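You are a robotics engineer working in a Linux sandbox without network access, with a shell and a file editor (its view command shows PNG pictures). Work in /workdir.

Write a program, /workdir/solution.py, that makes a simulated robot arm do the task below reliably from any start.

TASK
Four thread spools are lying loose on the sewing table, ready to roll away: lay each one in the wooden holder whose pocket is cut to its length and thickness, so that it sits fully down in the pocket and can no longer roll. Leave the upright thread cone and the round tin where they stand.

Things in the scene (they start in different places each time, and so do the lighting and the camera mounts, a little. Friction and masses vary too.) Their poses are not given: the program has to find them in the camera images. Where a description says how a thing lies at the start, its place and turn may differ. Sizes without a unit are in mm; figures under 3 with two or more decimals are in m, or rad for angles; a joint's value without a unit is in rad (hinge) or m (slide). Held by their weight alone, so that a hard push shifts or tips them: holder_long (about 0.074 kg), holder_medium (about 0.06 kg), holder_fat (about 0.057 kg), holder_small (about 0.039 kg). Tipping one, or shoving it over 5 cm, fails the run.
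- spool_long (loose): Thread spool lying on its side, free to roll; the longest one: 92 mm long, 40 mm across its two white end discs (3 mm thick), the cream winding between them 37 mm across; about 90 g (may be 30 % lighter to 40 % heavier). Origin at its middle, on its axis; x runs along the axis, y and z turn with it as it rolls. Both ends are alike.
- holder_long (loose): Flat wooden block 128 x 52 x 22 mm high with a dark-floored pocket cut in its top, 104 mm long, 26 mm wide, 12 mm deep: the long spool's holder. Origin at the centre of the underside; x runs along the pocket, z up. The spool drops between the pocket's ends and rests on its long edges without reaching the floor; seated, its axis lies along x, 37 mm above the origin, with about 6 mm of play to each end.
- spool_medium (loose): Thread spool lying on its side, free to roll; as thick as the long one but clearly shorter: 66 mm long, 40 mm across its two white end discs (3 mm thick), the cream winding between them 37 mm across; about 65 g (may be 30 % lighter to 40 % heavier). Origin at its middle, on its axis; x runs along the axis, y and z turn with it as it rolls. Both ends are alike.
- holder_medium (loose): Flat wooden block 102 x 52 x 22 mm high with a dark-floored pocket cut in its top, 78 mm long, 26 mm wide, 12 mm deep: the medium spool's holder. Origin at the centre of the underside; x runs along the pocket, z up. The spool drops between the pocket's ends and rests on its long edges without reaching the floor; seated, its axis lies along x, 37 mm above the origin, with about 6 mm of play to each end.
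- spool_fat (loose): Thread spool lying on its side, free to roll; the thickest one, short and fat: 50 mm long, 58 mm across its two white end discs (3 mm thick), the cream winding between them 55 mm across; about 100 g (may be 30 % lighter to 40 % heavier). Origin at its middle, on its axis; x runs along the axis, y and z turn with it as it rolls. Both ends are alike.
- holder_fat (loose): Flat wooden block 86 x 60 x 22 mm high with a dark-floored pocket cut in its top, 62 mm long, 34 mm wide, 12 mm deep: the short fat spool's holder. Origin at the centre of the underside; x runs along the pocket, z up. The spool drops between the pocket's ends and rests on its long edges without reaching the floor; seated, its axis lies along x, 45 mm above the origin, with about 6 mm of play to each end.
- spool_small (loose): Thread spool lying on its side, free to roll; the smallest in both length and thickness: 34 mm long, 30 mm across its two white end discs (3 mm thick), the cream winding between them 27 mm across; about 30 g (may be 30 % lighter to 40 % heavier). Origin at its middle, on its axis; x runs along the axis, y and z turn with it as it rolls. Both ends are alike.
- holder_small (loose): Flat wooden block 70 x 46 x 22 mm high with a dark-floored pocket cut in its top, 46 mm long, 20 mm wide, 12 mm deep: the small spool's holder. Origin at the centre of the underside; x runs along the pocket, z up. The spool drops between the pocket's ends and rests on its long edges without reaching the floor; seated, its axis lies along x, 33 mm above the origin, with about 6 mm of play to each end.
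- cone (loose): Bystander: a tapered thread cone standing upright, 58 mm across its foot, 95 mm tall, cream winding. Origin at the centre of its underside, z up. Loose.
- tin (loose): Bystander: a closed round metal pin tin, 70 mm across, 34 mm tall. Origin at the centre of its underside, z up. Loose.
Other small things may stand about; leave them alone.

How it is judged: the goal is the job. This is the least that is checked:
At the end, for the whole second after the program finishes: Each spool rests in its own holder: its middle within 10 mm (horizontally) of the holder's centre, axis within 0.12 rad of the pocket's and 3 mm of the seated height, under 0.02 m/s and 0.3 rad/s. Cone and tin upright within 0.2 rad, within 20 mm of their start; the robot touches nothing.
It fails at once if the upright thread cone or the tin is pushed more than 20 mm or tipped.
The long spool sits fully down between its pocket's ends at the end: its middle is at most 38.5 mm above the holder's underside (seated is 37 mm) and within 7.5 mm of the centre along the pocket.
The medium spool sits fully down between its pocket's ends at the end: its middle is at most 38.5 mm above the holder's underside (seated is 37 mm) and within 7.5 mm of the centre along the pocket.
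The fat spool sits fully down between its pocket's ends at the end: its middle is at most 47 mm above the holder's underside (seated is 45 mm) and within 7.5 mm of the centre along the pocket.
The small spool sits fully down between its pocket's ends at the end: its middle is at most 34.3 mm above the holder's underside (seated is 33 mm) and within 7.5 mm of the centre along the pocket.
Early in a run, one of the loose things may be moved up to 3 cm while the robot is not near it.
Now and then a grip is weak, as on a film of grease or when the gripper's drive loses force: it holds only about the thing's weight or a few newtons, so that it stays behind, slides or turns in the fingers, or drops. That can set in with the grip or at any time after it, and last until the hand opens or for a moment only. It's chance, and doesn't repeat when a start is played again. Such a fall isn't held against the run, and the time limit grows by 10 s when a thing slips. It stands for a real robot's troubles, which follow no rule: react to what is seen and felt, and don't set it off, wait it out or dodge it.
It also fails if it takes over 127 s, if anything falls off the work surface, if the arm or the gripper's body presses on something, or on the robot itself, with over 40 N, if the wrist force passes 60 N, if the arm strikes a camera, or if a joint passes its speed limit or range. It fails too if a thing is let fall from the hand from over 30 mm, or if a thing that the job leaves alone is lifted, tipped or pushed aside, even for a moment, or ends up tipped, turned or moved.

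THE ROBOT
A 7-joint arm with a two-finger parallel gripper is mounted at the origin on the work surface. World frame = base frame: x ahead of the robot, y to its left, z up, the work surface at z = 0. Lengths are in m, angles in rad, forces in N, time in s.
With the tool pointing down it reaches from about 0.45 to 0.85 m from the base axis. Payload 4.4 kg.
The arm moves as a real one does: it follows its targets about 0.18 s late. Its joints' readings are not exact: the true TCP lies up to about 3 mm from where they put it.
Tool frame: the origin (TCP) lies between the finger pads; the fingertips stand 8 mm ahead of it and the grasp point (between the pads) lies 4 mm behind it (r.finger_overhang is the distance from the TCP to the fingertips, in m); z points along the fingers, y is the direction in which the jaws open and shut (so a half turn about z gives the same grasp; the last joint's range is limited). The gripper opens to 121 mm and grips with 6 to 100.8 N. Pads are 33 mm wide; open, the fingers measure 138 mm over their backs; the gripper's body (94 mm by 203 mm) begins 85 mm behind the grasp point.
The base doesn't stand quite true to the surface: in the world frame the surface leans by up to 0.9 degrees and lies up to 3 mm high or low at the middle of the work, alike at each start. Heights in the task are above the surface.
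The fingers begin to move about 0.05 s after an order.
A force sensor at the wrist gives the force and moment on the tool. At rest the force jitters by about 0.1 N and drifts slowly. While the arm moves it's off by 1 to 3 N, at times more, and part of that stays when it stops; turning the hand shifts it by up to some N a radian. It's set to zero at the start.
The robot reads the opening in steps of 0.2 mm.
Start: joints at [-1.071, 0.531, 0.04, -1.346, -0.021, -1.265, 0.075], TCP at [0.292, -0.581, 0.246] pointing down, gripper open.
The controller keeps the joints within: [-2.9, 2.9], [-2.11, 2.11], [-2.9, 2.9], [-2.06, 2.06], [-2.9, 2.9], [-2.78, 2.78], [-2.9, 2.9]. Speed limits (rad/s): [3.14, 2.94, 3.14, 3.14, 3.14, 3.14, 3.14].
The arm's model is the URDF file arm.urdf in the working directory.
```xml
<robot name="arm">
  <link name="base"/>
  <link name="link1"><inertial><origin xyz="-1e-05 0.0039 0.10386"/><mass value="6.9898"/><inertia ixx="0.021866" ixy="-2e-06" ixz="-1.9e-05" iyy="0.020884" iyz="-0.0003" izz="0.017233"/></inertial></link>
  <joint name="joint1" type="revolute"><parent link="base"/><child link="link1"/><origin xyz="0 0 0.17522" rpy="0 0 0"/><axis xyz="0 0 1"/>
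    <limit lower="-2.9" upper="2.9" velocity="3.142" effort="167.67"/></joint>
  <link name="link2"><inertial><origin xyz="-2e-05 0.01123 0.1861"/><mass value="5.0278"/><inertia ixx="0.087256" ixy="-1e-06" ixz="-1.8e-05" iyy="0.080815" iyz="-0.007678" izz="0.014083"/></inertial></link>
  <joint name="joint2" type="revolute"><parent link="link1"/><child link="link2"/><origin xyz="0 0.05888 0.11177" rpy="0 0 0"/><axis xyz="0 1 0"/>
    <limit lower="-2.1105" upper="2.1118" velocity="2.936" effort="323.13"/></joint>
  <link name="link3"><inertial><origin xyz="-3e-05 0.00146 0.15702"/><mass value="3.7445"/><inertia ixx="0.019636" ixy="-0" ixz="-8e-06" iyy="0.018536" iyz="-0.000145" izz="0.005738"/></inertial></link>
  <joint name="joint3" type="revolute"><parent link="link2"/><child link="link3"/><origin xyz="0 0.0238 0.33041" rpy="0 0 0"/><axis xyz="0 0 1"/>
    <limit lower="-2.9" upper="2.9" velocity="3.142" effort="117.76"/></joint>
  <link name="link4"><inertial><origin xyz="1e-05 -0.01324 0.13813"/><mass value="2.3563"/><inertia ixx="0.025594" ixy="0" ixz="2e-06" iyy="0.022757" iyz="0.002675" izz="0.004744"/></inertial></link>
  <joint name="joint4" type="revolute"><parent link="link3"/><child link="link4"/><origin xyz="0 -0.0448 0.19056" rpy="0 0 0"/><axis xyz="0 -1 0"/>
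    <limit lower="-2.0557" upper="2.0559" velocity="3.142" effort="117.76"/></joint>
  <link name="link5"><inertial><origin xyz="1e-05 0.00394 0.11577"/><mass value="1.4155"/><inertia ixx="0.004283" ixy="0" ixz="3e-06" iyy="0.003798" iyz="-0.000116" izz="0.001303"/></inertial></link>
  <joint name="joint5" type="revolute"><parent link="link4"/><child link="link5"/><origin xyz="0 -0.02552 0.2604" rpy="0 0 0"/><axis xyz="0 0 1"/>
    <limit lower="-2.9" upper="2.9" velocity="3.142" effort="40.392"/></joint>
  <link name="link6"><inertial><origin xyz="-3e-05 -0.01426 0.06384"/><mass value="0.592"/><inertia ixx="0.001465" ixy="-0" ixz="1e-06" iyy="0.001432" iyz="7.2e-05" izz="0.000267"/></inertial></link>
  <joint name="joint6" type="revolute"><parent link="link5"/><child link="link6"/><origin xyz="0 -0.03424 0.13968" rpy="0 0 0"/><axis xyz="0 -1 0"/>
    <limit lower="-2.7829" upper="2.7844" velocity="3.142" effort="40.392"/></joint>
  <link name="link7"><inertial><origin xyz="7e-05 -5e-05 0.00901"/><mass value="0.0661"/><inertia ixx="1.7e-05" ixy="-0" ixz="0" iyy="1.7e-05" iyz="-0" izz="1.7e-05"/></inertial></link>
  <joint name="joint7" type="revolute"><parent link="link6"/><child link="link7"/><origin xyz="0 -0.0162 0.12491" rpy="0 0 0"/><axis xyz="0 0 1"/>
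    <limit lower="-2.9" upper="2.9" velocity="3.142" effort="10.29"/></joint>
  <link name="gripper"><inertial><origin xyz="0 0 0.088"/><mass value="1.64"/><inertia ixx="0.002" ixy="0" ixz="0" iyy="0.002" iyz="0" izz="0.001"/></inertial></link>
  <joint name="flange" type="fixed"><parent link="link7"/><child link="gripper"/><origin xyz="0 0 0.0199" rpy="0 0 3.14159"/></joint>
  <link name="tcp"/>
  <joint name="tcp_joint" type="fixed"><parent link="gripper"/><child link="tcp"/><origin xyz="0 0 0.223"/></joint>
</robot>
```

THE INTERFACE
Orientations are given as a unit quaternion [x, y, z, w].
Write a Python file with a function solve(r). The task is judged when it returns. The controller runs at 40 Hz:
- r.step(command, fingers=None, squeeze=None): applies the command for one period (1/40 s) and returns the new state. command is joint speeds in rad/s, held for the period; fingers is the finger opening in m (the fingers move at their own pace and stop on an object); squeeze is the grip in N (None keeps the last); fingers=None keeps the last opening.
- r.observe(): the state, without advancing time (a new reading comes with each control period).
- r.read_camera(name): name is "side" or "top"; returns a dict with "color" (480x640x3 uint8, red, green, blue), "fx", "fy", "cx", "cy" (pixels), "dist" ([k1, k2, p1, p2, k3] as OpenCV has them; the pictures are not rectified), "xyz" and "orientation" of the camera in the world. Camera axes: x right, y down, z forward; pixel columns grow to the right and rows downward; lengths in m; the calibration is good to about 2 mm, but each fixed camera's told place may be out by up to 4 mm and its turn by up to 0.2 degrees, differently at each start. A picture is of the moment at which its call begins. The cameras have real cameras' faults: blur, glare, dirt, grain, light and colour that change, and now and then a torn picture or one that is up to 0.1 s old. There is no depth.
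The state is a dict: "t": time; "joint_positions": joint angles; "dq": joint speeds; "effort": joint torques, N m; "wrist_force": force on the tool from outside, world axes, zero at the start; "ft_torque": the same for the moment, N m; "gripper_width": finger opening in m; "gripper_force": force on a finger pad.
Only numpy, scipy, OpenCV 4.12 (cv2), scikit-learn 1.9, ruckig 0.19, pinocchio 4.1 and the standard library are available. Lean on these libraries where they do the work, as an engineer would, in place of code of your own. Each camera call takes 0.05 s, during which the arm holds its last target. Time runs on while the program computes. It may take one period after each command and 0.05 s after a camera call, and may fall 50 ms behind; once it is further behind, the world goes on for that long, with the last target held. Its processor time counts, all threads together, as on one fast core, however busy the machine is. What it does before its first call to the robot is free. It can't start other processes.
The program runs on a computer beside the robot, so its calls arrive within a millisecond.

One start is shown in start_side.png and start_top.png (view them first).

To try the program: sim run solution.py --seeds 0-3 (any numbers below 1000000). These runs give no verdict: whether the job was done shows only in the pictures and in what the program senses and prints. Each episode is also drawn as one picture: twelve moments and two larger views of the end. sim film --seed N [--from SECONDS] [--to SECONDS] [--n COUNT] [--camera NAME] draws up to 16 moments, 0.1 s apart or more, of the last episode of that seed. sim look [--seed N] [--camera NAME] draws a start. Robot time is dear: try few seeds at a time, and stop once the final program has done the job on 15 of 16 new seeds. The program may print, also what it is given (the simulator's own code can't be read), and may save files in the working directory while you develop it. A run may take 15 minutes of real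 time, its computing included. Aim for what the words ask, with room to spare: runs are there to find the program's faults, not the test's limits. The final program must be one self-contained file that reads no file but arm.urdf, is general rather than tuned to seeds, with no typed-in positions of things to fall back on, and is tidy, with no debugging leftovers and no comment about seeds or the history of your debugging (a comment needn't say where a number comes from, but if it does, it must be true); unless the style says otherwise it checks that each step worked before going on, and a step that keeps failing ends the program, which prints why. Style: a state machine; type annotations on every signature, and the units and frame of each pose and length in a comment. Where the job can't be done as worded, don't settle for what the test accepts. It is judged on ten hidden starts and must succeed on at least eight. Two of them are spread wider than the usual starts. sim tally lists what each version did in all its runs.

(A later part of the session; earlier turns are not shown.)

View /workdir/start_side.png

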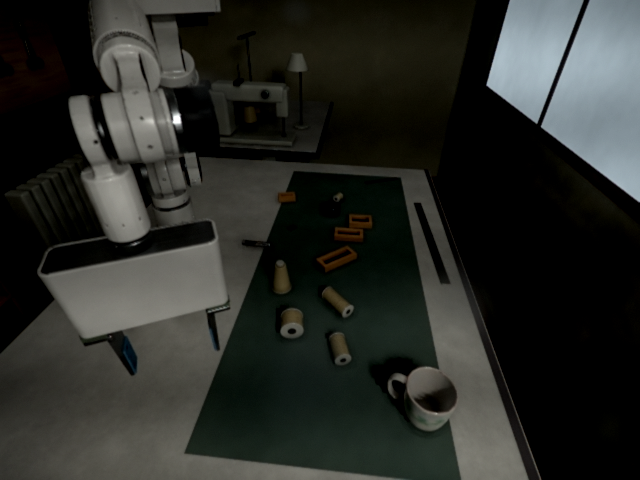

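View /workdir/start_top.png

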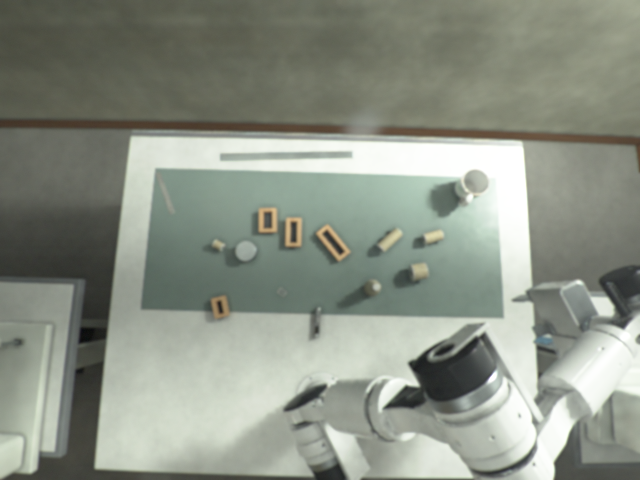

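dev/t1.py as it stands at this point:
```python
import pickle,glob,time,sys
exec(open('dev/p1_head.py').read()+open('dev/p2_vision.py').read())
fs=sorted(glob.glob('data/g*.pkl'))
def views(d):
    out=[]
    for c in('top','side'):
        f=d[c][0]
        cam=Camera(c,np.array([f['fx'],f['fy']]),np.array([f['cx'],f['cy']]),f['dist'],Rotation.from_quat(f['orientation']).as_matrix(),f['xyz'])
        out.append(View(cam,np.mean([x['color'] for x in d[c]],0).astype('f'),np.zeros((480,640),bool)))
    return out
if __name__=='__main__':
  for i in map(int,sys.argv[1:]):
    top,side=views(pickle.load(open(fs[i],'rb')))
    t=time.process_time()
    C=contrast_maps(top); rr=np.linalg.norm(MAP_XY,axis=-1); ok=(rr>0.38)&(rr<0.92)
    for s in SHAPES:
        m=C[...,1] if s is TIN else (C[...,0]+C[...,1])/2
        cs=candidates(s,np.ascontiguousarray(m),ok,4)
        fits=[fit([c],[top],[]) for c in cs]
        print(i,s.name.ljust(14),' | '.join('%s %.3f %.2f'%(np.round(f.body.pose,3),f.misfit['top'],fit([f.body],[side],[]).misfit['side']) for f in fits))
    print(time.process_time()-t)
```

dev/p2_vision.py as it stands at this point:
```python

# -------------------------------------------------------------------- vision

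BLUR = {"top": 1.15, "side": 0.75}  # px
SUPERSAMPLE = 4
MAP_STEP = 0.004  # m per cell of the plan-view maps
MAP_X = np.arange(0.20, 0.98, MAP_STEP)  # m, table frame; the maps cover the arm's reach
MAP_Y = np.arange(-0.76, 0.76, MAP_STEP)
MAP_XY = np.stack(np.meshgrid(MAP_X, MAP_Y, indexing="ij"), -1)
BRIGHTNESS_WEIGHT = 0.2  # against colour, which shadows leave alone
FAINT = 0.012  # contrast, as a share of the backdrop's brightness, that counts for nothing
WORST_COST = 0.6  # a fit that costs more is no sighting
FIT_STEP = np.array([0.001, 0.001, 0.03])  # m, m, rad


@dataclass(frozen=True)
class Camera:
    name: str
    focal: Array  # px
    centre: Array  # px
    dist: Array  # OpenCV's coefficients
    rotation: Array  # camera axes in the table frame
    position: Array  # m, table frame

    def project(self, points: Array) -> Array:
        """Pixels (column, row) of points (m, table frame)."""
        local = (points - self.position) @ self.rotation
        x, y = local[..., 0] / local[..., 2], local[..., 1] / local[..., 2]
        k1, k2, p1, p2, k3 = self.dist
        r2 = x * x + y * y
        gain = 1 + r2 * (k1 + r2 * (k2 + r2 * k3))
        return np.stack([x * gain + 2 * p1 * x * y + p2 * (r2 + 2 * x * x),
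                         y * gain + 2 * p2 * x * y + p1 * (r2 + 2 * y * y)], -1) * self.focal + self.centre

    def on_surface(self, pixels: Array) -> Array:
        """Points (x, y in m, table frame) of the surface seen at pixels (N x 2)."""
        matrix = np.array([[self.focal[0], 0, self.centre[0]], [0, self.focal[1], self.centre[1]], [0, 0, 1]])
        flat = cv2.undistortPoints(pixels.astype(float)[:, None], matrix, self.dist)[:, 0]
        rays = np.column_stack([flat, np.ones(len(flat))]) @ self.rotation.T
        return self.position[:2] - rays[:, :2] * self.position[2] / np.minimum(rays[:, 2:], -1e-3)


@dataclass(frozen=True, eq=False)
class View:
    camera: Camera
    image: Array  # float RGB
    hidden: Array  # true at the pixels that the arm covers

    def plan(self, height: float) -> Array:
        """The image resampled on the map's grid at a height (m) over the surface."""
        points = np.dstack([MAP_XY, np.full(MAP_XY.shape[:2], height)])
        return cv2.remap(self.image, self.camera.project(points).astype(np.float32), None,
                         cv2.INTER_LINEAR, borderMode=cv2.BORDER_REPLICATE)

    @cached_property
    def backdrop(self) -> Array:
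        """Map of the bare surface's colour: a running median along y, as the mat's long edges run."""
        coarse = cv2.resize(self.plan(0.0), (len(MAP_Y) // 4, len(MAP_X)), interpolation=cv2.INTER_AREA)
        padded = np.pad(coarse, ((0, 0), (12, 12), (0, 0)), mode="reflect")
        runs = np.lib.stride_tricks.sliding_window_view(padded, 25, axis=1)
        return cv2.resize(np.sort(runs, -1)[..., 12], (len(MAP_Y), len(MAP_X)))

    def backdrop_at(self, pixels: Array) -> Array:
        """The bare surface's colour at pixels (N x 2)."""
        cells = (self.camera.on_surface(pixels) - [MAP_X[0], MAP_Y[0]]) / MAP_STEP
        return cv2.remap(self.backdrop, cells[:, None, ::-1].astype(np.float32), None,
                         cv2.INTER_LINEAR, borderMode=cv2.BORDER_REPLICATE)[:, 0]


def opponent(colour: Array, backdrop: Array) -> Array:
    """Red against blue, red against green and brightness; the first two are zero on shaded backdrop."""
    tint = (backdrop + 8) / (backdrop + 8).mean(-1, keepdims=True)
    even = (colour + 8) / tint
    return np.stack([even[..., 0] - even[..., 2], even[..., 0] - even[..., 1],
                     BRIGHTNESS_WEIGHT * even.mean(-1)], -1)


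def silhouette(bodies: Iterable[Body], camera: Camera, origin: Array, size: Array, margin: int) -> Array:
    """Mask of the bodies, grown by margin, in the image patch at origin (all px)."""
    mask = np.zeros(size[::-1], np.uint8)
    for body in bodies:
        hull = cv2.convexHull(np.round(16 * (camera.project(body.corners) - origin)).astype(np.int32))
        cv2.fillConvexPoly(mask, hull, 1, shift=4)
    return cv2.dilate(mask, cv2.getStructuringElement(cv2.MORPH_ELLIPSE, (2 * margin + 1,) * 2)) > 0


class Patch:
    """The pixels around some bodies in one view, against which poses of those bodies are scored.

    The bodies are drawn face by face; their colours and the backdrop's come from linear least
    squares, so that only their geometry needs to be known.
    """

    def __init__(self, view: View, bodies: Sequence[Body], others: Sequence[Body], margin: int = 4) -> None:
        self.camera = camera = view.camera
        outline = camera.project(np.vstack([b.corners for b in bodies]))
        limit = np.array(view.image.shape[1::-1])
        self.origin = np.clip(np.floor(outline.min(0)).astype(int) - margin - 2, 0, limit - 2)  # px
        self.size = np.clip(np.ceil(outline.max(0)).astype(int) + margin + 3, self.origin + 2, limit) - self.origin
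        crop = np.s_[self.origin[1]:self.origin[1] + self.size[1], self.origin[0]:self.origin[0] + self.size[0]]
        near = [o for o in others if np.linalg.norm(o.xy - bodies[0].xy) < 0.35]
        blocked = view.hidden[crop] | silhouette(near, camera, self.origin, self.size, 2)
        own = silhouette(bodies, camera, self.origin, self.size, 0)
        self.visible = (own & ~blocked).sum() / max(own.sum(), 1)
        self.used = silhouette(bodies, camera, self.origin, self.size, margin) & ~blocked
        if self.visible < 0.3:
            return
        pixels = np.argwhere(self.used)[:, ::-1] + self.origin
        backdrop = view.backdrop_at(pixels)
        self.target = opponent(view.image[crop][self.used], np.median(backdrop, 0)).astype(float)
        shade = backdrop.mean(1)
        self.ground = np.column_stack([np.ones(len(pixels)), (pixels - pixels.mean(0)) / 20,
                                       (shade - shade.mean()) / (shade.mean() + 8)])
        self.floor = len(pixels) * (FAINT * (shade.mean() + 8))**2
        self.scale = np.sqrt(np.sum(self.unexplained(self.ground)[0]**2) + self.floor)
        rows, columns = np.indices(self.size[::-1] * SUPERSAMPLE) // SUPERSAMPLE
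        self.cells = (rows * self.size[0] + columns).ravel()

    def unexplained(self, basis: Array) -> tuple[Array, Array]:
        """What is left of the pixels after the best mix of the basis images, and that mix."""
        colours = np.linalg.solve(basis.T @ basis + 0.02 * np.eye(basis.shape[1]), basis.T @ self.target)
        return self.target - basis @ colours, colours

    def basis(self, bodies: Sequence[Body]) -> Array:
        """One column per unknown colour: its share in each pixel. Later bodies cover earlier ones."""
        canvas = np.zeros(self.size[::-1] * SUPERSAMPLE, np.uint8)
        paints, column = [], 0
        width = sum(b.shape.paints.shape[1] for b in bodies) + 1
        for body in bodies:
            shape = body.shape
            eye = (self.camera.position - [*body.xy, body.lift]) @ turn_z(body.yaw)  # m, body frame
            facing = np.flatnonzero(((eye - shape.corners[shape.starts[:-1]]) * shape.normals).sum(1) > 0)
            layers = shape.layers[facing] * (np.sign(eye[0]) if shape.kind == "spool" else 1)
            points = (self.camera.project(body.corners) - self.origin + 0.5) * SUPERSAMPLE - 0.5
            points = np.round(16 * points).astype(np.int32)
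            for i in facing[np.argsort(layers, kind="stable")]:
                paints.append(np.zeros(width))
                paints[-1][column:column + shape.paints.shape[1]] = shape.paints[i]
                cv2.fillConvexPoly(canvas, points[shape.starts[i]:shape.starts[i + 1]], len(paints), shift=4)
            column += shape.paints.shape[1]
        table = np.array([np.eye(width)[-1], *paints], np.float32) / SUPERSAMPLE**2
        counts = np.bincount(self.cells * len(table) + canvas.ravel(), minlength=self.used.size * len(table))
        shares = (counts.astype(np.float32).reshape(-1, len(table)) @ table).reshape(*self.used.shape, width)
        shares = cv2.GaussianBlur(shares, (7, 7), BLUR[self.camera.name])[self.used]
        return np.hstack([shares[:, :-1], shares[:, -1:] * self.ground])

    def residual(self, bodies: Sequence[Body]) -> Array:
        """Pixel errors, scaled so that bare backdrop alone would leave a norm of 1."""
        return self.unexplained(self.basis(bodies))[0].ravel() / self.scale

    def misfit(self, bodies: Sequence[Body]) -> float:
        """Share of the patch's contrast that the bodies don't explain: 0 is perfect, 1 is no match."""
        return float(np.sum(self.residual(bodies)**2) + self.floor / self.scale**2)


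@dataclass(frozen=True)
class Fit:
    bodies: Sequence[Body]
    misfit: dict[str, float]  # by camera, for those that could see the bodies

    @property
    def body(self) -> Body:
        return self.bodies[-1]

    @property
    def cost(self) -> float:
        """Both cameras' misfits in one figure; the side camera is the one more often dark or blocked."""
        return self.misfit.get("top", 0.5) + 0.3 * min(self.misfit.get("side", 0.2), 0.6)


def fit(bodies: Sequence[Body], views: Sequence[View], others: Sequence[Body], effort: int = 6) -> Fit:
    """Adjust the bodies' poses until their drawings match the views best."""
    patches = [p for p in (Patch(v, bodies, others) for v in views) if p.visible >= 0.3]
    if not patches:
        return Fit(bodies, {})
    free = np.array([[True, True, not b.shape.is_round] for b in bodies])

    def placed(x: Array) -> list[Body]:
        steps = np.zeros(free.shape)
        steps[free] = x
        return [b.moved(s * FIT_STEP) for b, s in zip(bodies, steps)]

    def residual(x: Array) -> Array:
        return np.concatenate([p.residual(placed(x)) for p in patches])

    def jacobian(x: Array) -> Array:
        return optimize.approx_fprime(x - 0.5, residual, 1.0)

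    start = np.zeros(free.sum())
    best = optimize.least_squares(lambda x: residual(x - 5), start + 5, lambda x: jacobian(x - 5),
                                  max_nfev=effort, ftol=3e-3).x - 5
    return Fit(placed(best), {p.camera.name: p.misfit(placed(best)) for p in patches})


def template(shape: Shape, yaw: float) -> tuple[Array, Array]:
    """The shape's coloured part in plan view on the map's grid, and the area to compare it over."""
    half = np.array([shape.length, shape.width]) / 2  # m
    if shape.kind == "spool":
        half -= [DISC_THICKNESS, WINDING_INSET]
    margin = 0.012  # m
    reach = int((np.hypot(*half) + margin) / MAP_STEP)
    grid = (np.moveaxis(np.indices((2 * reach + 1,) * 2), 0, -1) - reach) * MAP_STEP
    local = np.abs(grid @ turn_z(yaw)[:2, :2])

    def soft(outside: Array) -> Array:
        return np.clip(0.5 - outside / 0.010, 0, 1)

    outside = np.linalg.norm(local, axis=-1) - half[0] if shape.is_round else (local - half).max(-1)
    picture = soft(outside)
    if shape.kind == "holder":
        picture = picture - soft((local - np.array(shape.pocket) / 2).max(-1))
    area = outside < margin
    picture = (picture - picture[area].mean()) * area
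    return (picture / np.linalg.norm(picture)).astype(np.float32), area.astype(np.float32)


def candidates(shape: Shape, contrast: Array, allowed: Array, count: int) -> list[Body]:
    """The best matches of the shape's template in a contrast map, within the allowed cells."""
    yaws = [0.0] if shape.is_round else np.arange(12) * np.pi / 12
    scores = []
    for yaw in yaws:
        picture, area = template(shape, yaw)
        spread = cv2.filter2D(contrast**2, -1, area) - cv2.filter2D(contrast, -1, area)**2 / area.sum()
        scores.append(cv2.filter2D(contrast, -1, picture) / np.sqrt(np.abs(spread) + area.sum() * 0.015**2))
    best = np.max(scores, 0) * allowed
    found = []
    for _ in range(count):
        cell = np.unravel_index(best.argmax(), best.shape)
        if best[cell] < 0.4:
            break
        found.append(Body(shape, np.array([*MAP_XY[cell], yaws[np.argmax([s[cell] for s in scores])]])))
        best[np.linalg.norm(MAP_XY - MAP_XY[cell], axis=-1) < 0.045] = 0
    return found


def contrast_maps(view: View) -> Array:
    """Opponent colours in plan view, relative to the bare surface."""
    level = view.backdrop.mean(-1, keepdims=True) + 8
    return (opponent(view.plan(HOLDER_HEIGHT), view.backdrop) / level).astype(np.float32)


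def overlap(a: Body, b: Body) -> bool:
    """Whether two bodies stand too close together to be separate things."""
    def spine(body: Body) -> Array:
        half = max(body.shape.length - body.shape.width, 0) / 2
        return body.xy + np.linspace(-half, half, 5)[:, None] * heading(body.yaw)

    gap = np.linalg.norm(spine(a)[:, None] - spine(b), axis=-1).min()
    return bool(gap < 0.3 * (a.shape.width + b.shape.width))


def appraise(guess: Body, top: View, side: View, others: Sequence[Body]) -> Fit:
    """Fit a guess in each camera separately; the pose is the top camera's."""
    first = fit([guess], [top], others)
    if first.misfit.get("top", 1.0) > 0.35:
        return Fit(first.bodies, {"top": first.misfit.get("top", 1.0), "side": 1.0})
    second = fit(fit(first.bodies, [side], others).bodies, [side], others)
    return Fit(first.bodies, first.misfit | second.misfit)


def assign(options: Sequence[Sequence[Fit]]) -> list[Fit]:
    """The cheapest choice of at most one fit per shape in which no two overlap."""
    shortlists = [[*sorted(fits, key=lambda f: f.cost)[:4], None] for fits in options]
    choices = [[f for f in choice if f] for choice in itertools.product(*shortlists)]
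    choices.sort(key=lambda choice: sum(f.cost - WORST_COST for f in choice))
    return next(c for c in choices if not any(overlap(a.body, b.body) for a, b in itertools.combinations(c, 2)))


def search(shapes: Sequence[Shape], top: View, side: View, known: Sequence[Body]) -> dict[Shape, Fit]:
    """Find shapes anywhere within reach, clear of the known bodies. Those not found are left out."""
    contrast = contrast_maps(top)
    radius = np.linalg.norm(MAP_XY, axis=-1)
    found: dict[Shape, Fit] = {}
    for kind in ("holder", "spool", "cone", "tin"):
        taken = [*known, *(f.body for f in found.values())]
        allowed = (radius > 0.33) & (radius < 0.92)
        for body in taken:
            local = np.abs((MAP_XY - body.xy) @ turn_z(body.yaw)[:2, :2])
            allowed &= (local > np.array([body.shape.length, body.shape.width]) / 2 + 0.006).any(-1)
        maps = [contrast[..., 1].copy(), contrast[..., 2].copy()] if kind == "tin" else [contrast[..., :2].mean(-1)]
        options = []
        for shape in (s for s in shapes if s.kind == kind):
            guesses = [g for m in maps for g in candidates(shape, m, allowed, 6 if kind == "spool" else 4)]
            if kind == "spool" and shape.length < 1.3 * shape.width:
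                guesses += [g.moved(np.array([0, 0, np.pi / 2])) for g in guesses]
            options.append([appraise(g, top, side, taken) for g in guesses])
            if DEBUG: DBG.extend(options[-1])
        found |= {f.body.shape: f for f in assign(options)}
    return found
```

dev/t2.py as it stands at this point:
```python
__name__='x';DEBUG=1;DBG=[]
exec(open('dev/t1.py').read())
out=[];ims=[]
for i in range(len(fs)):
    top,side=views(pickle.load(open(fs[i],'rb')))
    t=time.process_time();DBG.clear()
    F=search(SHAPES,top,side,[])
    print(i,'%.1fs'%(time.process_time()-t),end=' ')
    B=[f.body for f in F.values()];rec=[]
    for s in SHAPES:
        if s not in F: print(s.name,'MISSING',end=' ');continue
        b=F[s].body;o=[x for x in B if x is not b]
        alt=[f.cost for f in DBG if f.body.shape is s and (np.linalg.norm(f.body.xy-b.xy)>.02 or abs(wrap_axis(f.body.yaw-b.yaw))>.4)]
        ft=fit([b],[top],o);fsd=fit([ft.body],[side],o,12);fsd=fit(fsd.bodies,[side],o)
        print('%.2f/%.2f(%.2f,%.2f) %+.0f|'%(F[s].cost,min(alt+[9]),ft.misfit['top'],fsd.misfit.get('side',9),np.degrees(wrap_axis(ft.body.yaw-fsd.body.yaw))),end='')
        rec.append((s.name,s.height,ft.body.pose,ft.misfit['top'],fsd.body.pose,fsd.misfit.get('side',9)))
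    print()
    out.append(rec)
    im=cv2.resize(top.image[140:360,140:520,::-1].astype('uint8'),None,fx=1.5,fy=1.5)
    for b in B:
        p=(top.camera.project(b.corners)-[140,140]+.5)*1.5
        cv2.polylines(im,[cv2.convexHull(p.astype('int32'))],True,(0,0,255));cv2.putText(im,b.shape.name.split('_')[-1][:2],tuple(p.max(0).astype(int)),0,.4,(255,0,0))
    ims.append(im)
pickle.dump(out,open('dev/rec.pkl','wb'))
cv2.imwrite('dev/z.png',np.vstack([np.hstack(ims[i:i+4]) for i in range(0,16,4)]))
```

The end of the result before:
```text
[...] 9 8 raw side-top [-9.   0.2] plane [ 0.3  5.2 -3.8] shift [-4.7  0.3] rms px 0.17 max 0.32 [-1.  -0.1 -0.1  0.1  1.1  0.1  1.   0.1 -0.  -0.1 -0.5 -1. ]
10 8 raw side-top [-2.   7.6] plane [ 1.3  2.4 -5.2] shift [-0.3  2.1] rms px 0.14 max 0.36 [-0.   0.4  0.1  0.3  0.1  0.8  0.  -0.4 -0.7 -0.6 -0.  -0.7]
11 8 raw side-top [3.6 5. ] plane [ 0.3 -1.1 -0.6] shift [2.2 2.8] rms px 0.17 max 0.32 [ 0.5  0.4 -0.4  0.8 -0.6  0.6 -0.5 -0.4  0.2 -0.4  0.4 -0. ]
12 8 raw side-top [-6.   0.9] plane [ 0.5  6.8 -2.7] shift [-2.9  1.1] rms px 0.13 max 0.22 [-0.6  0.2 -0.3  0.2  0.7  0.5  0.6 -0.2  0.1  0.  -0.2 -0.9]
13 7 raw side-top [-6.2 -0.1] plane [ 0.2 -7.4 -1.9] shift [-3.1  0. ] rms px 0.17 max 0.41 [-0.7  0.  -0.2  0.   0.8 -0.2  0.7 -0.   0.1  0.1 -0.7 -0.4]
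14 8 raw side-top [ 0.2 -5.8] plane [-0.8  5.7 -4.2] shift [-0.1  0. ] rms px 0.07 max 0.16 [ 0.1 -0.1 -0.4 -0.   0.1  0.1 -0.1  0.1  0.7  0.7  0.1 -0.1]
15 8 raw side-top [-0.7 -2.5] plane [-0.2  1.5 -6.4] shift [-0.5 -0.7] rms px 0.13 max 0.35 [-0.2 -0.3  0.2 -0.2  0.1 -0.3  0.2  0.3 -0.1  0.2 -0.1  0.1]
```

```bash
cd /workdir; cat > dev/k.py <<'E'
import pinocchio as pin, numpy as np
m=pin.buildModelFromUrdf('arm.urdf');d=m.createData();f=m.getFrameId('tcp')
q0=np.array([-1.071, 0.531, 0.04, -1.346, -0.021, -1.265, 0.075])
pin.framesForwardKinematics(m,d,q0);print(d.oMf[f]);print([d.oMi[i].translation.round(3) for i in range(1,8)])
R=d.oMf[f].rotation.copy()
for z in (0.02,0.06,0.15,0.2):
  for r in (.3,.35,.4,.45,.6,.75,.8,.85,.9):
    q=q0.copy();T=pin.SE3(R,np.array([r*np.cos(-1.1),r*np.sin(-1.1),z]))
    for i in range(200):
        pin.framesForwardKinematics(m,d,q);J=pin.computeFrameJacobian(m,d,q,f,pin.LOCAL);e=pin.log6(d.oMf[f].actInv(T)).vector
        J[:,2]=0;q+=.3*J.T@np.linalg.solve(J@J.T+1e-4*np.eye(6),e)
    print(z,r,q.round(2),np.abs(e).max().round(4))
E
python dev/k.py
cat > dev/dbg4.py <<'E'
__name__='x';DEBUG=1;DBG=[]
exec(open('dev/t1.py').read())
top,side=views(pickle.load(open(fs[4],'rb')))
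F=search(SHAPES,top,side,[])
for f in DBG:
    if f.body.shape.is_round: print(f.body.shape.name,f.body.pose,f.misfit)
print(top.camera.on_surface(np.array([[382,260.]])))
C=contrast_maps(top)
cv2.imwrite('dev/z.png',cv2.resize(np.vstack([np.clip(80+C[::-1,::-1,i]*500,0,255) for i in range(3)]),None,fx=2.5,fy=2.5))
E
python dev/dbg4.py
```

View /workdir/dev/z.png

```text
  R =
    0.448976    -0.893544   0.00019738
   -0.893544    -0.448976  0.000110605
-1.02111e-05 -0.000226027           -1
  p =  0.291697 -0.580742  0.246535

[array([0.   , 0.   , 0.175]), array([0.052, 0.028, 0.287]), array([ 0.153, -0.107,  0.572]), array([ 0.16 , -0.215,  0.735]), array([ 0.266, -0.441,  0.656]), array([ 0.306, -0.572,  0.614]), array([ 0.292, -0.581,  0.489])]
0.02 0.3 [-1.01  0.36  0.04 -2.51 -0.05 -0.27  0.19] 0.0
0.02 0.35 [-1.02  0.41  0.04 -2.39 -0.05 -0.35  0.16] 0.0
0.02 0.4 [-1.04  0.46  0.04 -2.26 -0.04 -0.42  0.14] 0.0
0.02 0.45 [-1.05  0.51  0.04 -2.14 -0.04 -0.49  0.13] 0.0
0.02 0.6 [-1.06  0.69  0.04 -1.73 -0.04 -0.72  0.1 ] 0.0
0.02 0.75 [-1.07  0.91  0.04 -1.24 -0.04 -1.    0.08] 0.0
0.02 0.8 [-1.07  1.    0.04 -1.03 -0.04 -1.11  0.07] 0.0
0.02 0.85 [-1.07  1.11  0.04 -0.78 -0.04 -1.25  0.07] 0.0
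0.02 0.9 [-1.06  1.29  0.04 -0.39 -0.04 -1.46  0.06] 0.0
0.06 0.3 [-1.01  0.25  0.04 -2.47 -0.02 -0.43  0.16] 0.0
0.06 0.35 [-1.02  0.31  0.04 -2.35 -0.03 -0.48  0.14] 0.0
0.06 0.4 [-1.04  0.37  0.04 -2.23 -0.03 -0.54  0.13] 0.0
0.06 0.45 [-1.05  0.43  0.04 -2.11 -0.03 -0.6   0.12] 0.0
0.06 0.6 [-1.06  0.63  0.04 -1.71 -0.03 -0.8   0.1 ] 0.0
0.06 0.75 [-1.07  0.87  0.04 -1.21 -0.03 -1.06  0.08] 0.0
0.06 0.8 [-1.07  0.96  0.04 -1.01 -0.04 -1.17  0.07] 0.0
0.06 0.85 [-1.07  1.08  0.04 -0.75 -0.04 -1.31  0.07] 0.0
0.06 0.9 [-1.06  1.27  0.04 -0.32 -0.04 -1.55  0.05] 0.0
0.15 0.3 [-1.01  0.04  0.04 -2.35 -0.   -0.76  0.13] 0.0
0.15 0.35 [-1.03  0.12  0.04 -2.24 -0.01 -0.78  0.12] 0.0
0.15 0.4 [-1.04  0.21  0.04 -2.13 -0.01 -0.8   0.11] 0.0
0.15 0.45 [-1.05  0.29  0.04 -2.02 -0.01 -0.84  0.11] 0.0
0.15 0.6 [-1.06  0.52  0.04 -1.63 -0.02 -0.99  0.09] 0.0
0.15 0.75 [-1.07  0.79  0.04 -1.13 -0.03 -1.23  0.07] 0.0
0.15 0.8 [-1.07  0.9   0.04 -0.91 -0.03 -1.34  0.07] 0.0
0.15 0.85 [-1.07  1.04  0.04 -0.62 -0.03 -1.49  0.06] 0.0
0.15 0.9 [-1.06  1.33  0.04  0.03 -0.04 -1.84  0.05] 0.0067
0.2 0.3 [-1.01 -0.05  0.04 -2.26  0.   -0.93  0.13] 0.0
0.2 0.35 [-1.03  0.05  0.04 -2.17 -0.   -0.93  0.12] 0.0
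0.2 0.4 [-1.04  0.14  0.04 -2.06 -0.01 -0.94  0.11] 0.0
0.2 0.45 [-1.05  0.22  0.04 -1.95 -0.01 -0.97  0.1 ] 0.0
0.2 0.6 [-1.06  0.48  0.04 -1.57 -0.02 -1.1   0.09] 0.0
0.2 0.75 [-1.07  0.76  0.04 -1.06 -0.03 -1.33  0.07] 0.0
0.2 0.8 [-1.07  0.87  0.04 -0.83 -0.03 -1.44  0.07] 0.0
0.2 0.85 [-1.06  1.03  0.04 -0.5  -0.03 -1.61  0.06] 0.0
0.2 0.9 [-1.05  1.33  0.04  0.15 -0.04 -1.96  0.05] 0.0198
cone [0.58398002 0.19384731 0.        ] {'top': 0.3338904863249421, 'side': 0.992864347758297}
cone [0.30688245 0.66079353 0.        ] {'top': 0.4918274009480063, 'side': 1.0}
cone [ 0.71318858 -0.50797575  0.        ] {'top': 0.6835477465583992, 'side': 1.0}
cone [ 0.37623946 -0.74829478  0.        ] {'top': 0.7108967807385271, 'side': 1.0}
tin [ 0.29758394 -0.508182    0.        ] {'top': 0.8470713245745053, 'side': 1.0}
tin [ 0.72456191 -0.50904857  0.        ] {'top': 0.8551667347248469, 'side': 1.0}
tin [ 0.46307559 -0.19080798  0.        ] {'top': 0.6562743857659101, 'side': 1.0}
tin [0.32058246 0.65064611 0.        ] {'top': 0.37818978504459494, 'side': 1.0}
tin [ 0.20037601 -0.48708573  0.        ] {'top': 0.8098052255968168, 'side': 1.0}
tin [ 0.39045202 -0.65307697  0.        ] {'top': 0.5046776481732478, 'side': 1.0}
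tin [0.46630024 0.04664627 0.        ] {'top': 0.602322666261267, 'side': 1.0}
tin [ 0.50251027 -0.0729536   0.        ] {'top': 0.8512601547579615, 'side': 1.0}
[[ 0.46826384 -0.20230214]]
[ WARN:0@2.135] global loadsave.cpp:1063 imwrite_ Unsupported depth image for selected encoder is fallbacked to CV_8U.
```

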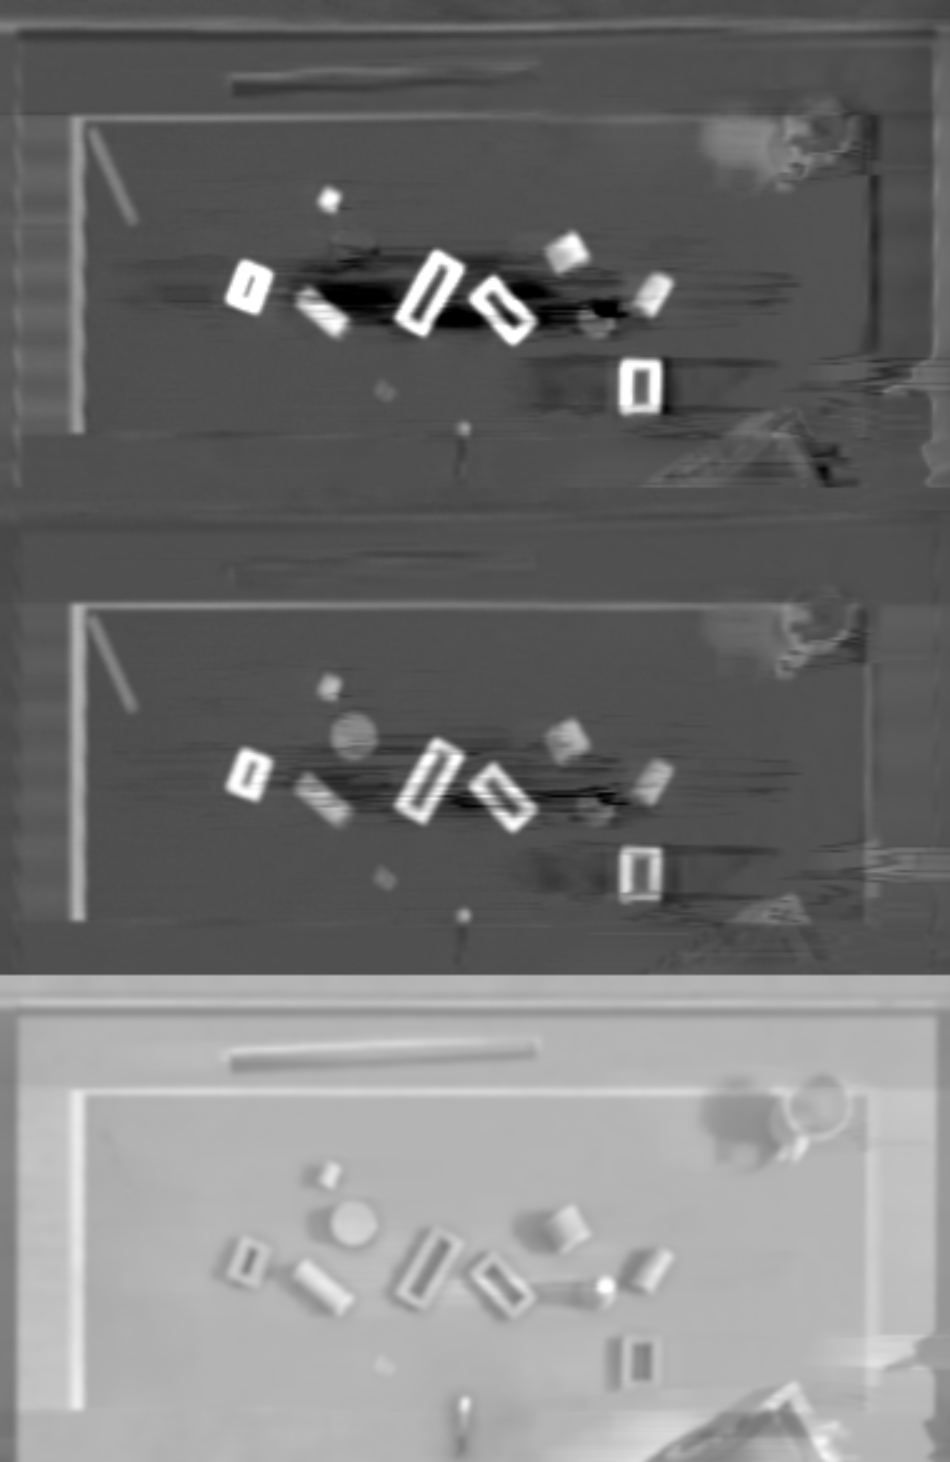

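```bash
cd /workdir; python - <<'E'
s=open('dev/p2_vision.py').read()
a=s.index('        """Map of the bare');b=s.index('    def backdrop_at')
s=s[:a]+'''        """Map of the bare surface's colour, from running ranks along y, as the mat's long edges run.

        The things are all redder than the mat, so its tint is taken from the less red cells.
        """
        coarse = cv2.resize(self.plan(0.0), (len(MAP_Y) // 4, len(MAP_X)), interpolation=cv2.INTER_AREA) + 8
        parts = np.dstack([coarse.mean(-1), coarse[..., 1:] / coarse[..., :1]])
        padded = np.pad(parts, ((0, 0), (12, 12), (0, 0)), mode="reflect")
        ranked = np.sort(np.lib.stride_tricks.sliding_window_view(padded, 25, axis=1), -1)
        tint = np.dstack([np.ones_like(coarse[..., 0]), ranked[..., 1:, 17]])
        return cv2.resize(tint / tint.mean(-1, keepdims=True) * ranked[..., :1, 12] - 8, (len(MAP_Y), len(MAP_X)))

'''+s[b:]
open('dev/p2_vision.py','w').write(s)
E
OMP_NUM_THREADS=1 python dev/t2.py | cut -d'|' -f7-
cat > dev/k.py <<'E'
import pinocchio as pin, numpy as np,pickle
rec=pickle.load(open('dev/rec.pkl','rb'))
for r in rec: print(' '.join('%.3f/%+3.0f/%+3.0f'%(np.hypot(*x[2][:2]),np.degrees(np.arctan2(x[2][1],x[2][0])),(np.degrees(x[2][2])+90)%180-90) for x in r))
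m=pin.buildModelFromUrdf('arm.urdf');d=m.createData();f=m.getFrameId('tcp')
q0=np.array([0, 0.531, 0.0, -1.346, -0.0, -1.265, 0.075])
pin.framesForwardKinematics(m,d,q0)
R=np.diag([1.,-1,-1])
for z in (0.02,):
  for r in (.38,.42,.45):
   for q3 in (-1.5,-1.2,-.9,-.6,0,.6,.9,1.2,1.5):
    q=q0.copy();q[2]=q3;T=pin.SE3(R,np.array([r,0,z]))
    for i in range(200):
        pin.framesForwardKinematics(m,d,q);J=pin.computeFrameJacobian(m,d,q,f,pin.LOCAL);e=pin.log6(d.oMf[f].actInv(T)).vector
        J[:,2]=0;q+=.3*J.T@np.linalg.solve(J@J.T+1e-4*np.eye(6),e)
    print(z,r,q.round(2),np.abs(e).max().round(4),d.oMi[4].translation.round(2))
E
python dev/k.py
```

```text
0.02/0.11(0.02,0.02) +1|0.08/0.16(0.03,0.14) -6|0.05/0.44(0.02,0.08) +0|0.25/0.44(0.07,0.64) +0|
0.05/0.12(0.03,0.05) +0|0.03/0.09(0.02,0.02) -0|0.06/0.39(0.03,0.10) +0|0.26/0.52(0.22,0.16) +0|
0.13/0.12(0.02,0.05) -1|0.08/0.14(0.08,0.02) +5|0.06/0.53(0.03,0.10) +0|0.19/0.47(0.14,0.20) +0|
0.03/0.12(0.02,0.04) +2|0.03/0.12(0.02,0.04) -4|0.08/0.59(0.05,0.09) +0|0.36/0.51(0.22,0.48) +0|
0.03/0.14(0.03,0.02) -1|0.02/0.07(0.02,0.03) +1|0.18/0.43(0.15,0.13) +0|0.26/0.40(0.08,0.98) +0|
0.06/0.18(0.02,0.13) -1|0.05/0.12(0.02,0.11) -1|0.12/0.46(0.05,0.24) +0|0.14/0.50(0.08,0.20) +0|
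0.03/0.10(0.02,0.04) +1|0.04/0.14(0.03,0.06) -0|0.20/0.42(0.18,0.07) +0|0.12/0.45(0.07,0.18) +0|
0.05/0.15(0.04,0.03) -0|0.04/0.10(0.03,0.04) +2|0.23/0.47(0.20,0.07) +0|0.20/0.46(0.10,0.32) +0|
0.04/0.13(0.02,0.07) -1|0.03/0.14(0.02,0.03) -4|0.13/0.58(0.11,0.07) +0|0.17/0.43(0.10,0.25) +0|
0.08/0.14(0.04,0.05) +0|0.06/0.10(0.04,0.05) -11|0.09/0.53(0.07,0.06) +0|0.38/0.46(0.24,0.46) +0|
0.04/0.15(0.02,0.05) +2|0.05/0.12(0.03,0.04) -0|0.07/0.53(0.05,0.07) +0|0.24/0.50(0.16,0.33) +0|
0.16/0.20(0.14,0.03) -1|0.06/0.11(0.05,0.02) +4|0.07/0.60(0.04,0.11) +0|0.20/0.45(0.15,0.17) +0|
0.03/0.17(0.02,0.03) -0|0.03/0.12(0.02,0.04) -1|0.07/0.45(0.06,0.07) +0|0.22/0.57(0.13,0.31) +0|
0.09/0.11(0.02,0.08) +3|0.05/0.10(0.02,0.09) -5|0.16/0.55(0.05,0.37) +0|0.37/0.51(0.20,0.90) +0|
0.04/0.11(0.02,0.06) -1|0.03/0.18(0.02,0.02) -1|0.07/0.48(0.03,0.12) +0|0.17/0.66(0.14,0.15) +0|
0.02/0.11(0.01,0.04) -2|0.05/0.09(0.04,0.04) -1|0.08/0.46(0.06,0.07) +0|0.13/0.45(0.07,0.19) +0|
0.518/+21/-31 0.589/-21/-20 0.579/+43/ +8 0.583/ -2/-27 0.679/-30/+46 0.570/-42/ +3 0.708/+27/+21 0.719/ +2/-85 0.625/+28/ +0 0.483/-33/ +0
0.702/-41/-41 0.672/ +9/+43 0.595/ -4/+39 0.477/+12/+13 0.574/-30/+32 0.694/-10/ -8 0.644/+27/-80 0.560/+45/+42 0.555/+23/ +0 0.685/-17/ +0
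0.512/+20/+21 0.502/+44/+33 0.617/-12/-11 0.474/-26/ +3 0.594/+13/+20 0.672/ -1/+56 0.694/+40/-64 0.691/-45/ -6 0.636/+26/ +0 0.587/-26/ +0
0.568/+35/ -8 0.605/-10/-33 0.634/+21/+21 0.607/+47/+11 0.687/-26/+81 0.612/-36/-37 0.535/ -0/+30 0.537/+16/-20 0.556/-26/ +0 0.646/+12/ +0
0.516/ +8/-30 0.486/ -6/+43 0.449/-37/ -1 0.634/+35/-21 0.535/+27/+50 0.580/-30/-33 0.588/-15/+29 0.699/+19/-24 0.512/-23/ +0 0.608/+18/ +0
0.712/+37/-42 0.481/ -9/-10 0.446/-41/+34 0.446/ +9/-28 0.710/-15/+43 0.569/+39/-24 0.691/+10/-58 0.584/-38/+75 0.567/-27/ +0 0.563/+22/ +0
0.603/+12/-15 0.513/-34/-41 0.475/ -5/ +4 0.673/+33/ -4 0.468/+24/+22 0.678/-10/-32 0.701/-26/-61 0.444/+43/-44 0.593/-21/ +0 0.602/+22/ +0
0.494/+27/+29 0.437/-19/+46 0.559/-29/ +1 0.506/+11/+17 0.694/+12/ +2 0.649/+36/+73 0.683/-46/+64 0.607/ -5/+67 0.569/-42/ +0 0.594/+19/ +0
0.462/+12/-12 0.715/ -1/-23 0.525/+37/-29 0.452/-50/-38 0.591/-39/+33 0.425/ -4/-10 0.586/+12/-74 0.609/+45/-38 0.565/-26/ +0 0.588/+26/ +0
0.553/-12/+38 0.666/-32/-16 0.630/-17/+39 0.456/+30/-29 0.536/+36/-29 0.487/-39/-66 0.522/+19/+52 0.710/+13/+87 0.598/+27/ +0 0.547/-28/ +0
0.507/-18/+31 0.676/+14/-33 0.480/+50/-16 0.665/+38/-21 0.489/+22/-28 0.681/-43/ -8 0.650/ -5/+83 0.450/-31/+67 0.603/+27/ +0 0.571/-24/ +0
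0.479/ -4/-33 0.547/+17/+16 0.558/ +6/ +9 0.608/ -9/ -4 0.524/-42/+24 0.603/+38/+46 0.619/-28/-37 0.674/+27/+22 0.539/+26/ +0 0.519/-24/ +0
0.569/-10/-35 0.617/-20/ -3 0.476/ +1/+40 0.550/-33/-33 0.470/-22/-14 0.513/+30/ -8 0.672/+22/+24 0.667/+48/-46 0.674/-32/ +0 0.645/+37/ +0
0.486/ +8/-45 0.495/-35/ +2 0.637/+19/+45 0.563/-40/ +5 0.566/+49/-14 0.632/ -1/+45 0.670/+41/+28 0.466/ -5/+76 0.586/+27/ +0 0.594/-24/ +0
0.678/+35/+20 0.515/-40/-25 0.652/-35/-43 0.532/+29/+39 0.564/ +4/+38 0.699/ +5/+38 0.425/-22/+86 0.686/-22/+13 0.565/+19/ +0 0.557/-27/ +0
0.456/+21/-14 0.652/-42/-10 0.696/ -6/+26 0.607/+11/-13 0.427/-33/+34 0.507/+41/+87 0.616/+32/-36 0.577/-21/-65 0.555/-29/ +0 0.659/+21/ +0
0.02 0.38 [ 0.74  1.4  -1.5  -2.04  1.45 -1.43 -1.29] 0.0 [0.32 0.4  0.42]
0.02 0.38 [ 0.75  1.09 -1.2  -2.05  1.26 -1.05 -1.13] 0.0 [0.28 0.35 0.57]
0.02 0.38 [ 0.67  0.83 -0.9  -2.08  1.01 -0.75 -0.89] 0.0 [0.25 0.27 0.67]
0.02 0.38 [ 0.52  0.65 -0.6  -2.14  0.7  -0.56 -0.6 ] 0.0 [0.23 0.19 0.72]
0.02 0.38 [ 0.1   0.45  0.   -2.3   0.   -0.39  0.1 ] 0.0 [0.22 0.06 0.76]
0.02 0.38 [-0.39  0.39  0.6  -2.46 -0.56 -0.41  0.7 ] 0.0 [ 0.22 -0.04  0.76]
0.02 0.38 [-0.62  0.4   0.9  -2.52 -0.75 -0.47  0.93] 0.0 [ 0.23 -0.09  0.75]
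0.02 0.38 [-0.82  0.46  1.2  -2.57 -0.87 -0.58  1.13] 0.0 [ 0.23 -0.15  0.73]
0.02 0.38 [-0.99  0.59  1.5  -2.6  -0.95 -0.75  1.29] 0.0 [ 0.25 -0.23  0.69]
0.02 0.42 [ 0.72  1.42 -1.5  -1.94  1.45 -1.45 -1.21] 0.0 [0.33 0.39 0.41]
0.02 0.42 [ 0.72  1.12 -1.2  -1.95  1.24 -1.09 -1.06] 0.0 [0.29 0.35 0.55]
0.02 0.42 [ 0.64  0.87 -0.9  -1.99  0.98 -0.8  -0.84] 0.0 [0.27 0.27 0.65]
0.02 0.42 [ 0.5   0.69 -0.6  -2.04  0.67 -0.61 -0.56] 0.0 [0.25 0.19 0.71]
0.02 0.42 [ 0.09  0.49  0.   -2.2   0.   -0.45  0.09] 0.0 [0.24 0.06 0.75]
0.02 0.42 [-0.39  0.43  0.6  -2.36 -0.54 -0.48  0.66] 0.0 [ 0.24 -0.05  0.75]
0.02 0.42 [-0.61  0.46  0.9  -2.42 -0.73 -0.54  0.89] 0.0 [ 0.25 -0.11  0.74]
0.02 0.42 [-0.82  0.53  1.2  -2.47 -0.87 -0.66  1.09] 0.0 [ 0.25 -0.17  0.72]
0.02 0.42 [-0.98  0.68  1.5  -2.5  -0.97 -0.87  1.26] 0.0 [ 0.27 -0.26  0.66]
0.02 0.45 [ 0.7   1.43 -1.5  -1.87  1.45 -1.46 -1.16] 0.0 [0.34 0.39 0.41]
0.02 0.45 [ 0.7   1.14 -1.2  -1.88  1.23 -1.11 -1.02] 0.0 [0.31 0.35 0.54]
0.02 0.45 [ 0.63  0.9  -0.9  -1.91  0.97 -0.84 -0.81] 0.0 [0.28 0.27 0.64]
0.02 0.45 [ 0.49  0.72 -0.6  -1.97  0.66 -0.66 -0.54] 0.0 [0.27 0.19 0.7 ]
0.02 0.45 [ 0.08  0.52  0.   -2.13 -0.   -0.5   0.08] 0.0 [0.25 0.06 0.74]
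0.02 0.45 [-0.38  0.47  0.6  -2.29 -0.53 -0.52  0.64] 0.0 [ 0.26 -0.05  0.74]
0.02 0.45 [-0.61  0.5   0.9  -2.35 -0.73 -0.6   0.86] 0.0 [ 0.26 -0.11  0.73]
0.02 0.45 [-0.81  0.58  1.2  -2.39 -0.88 -0.73  1.06] 0.0 [ 0.27 -0.19  0.7 ]
0.02 0.45 [-0.97  0.75  1.5  -2.42 -0.99 -0.95  1.23] 0.0 [ 0.29 -0.27  0.64]
```

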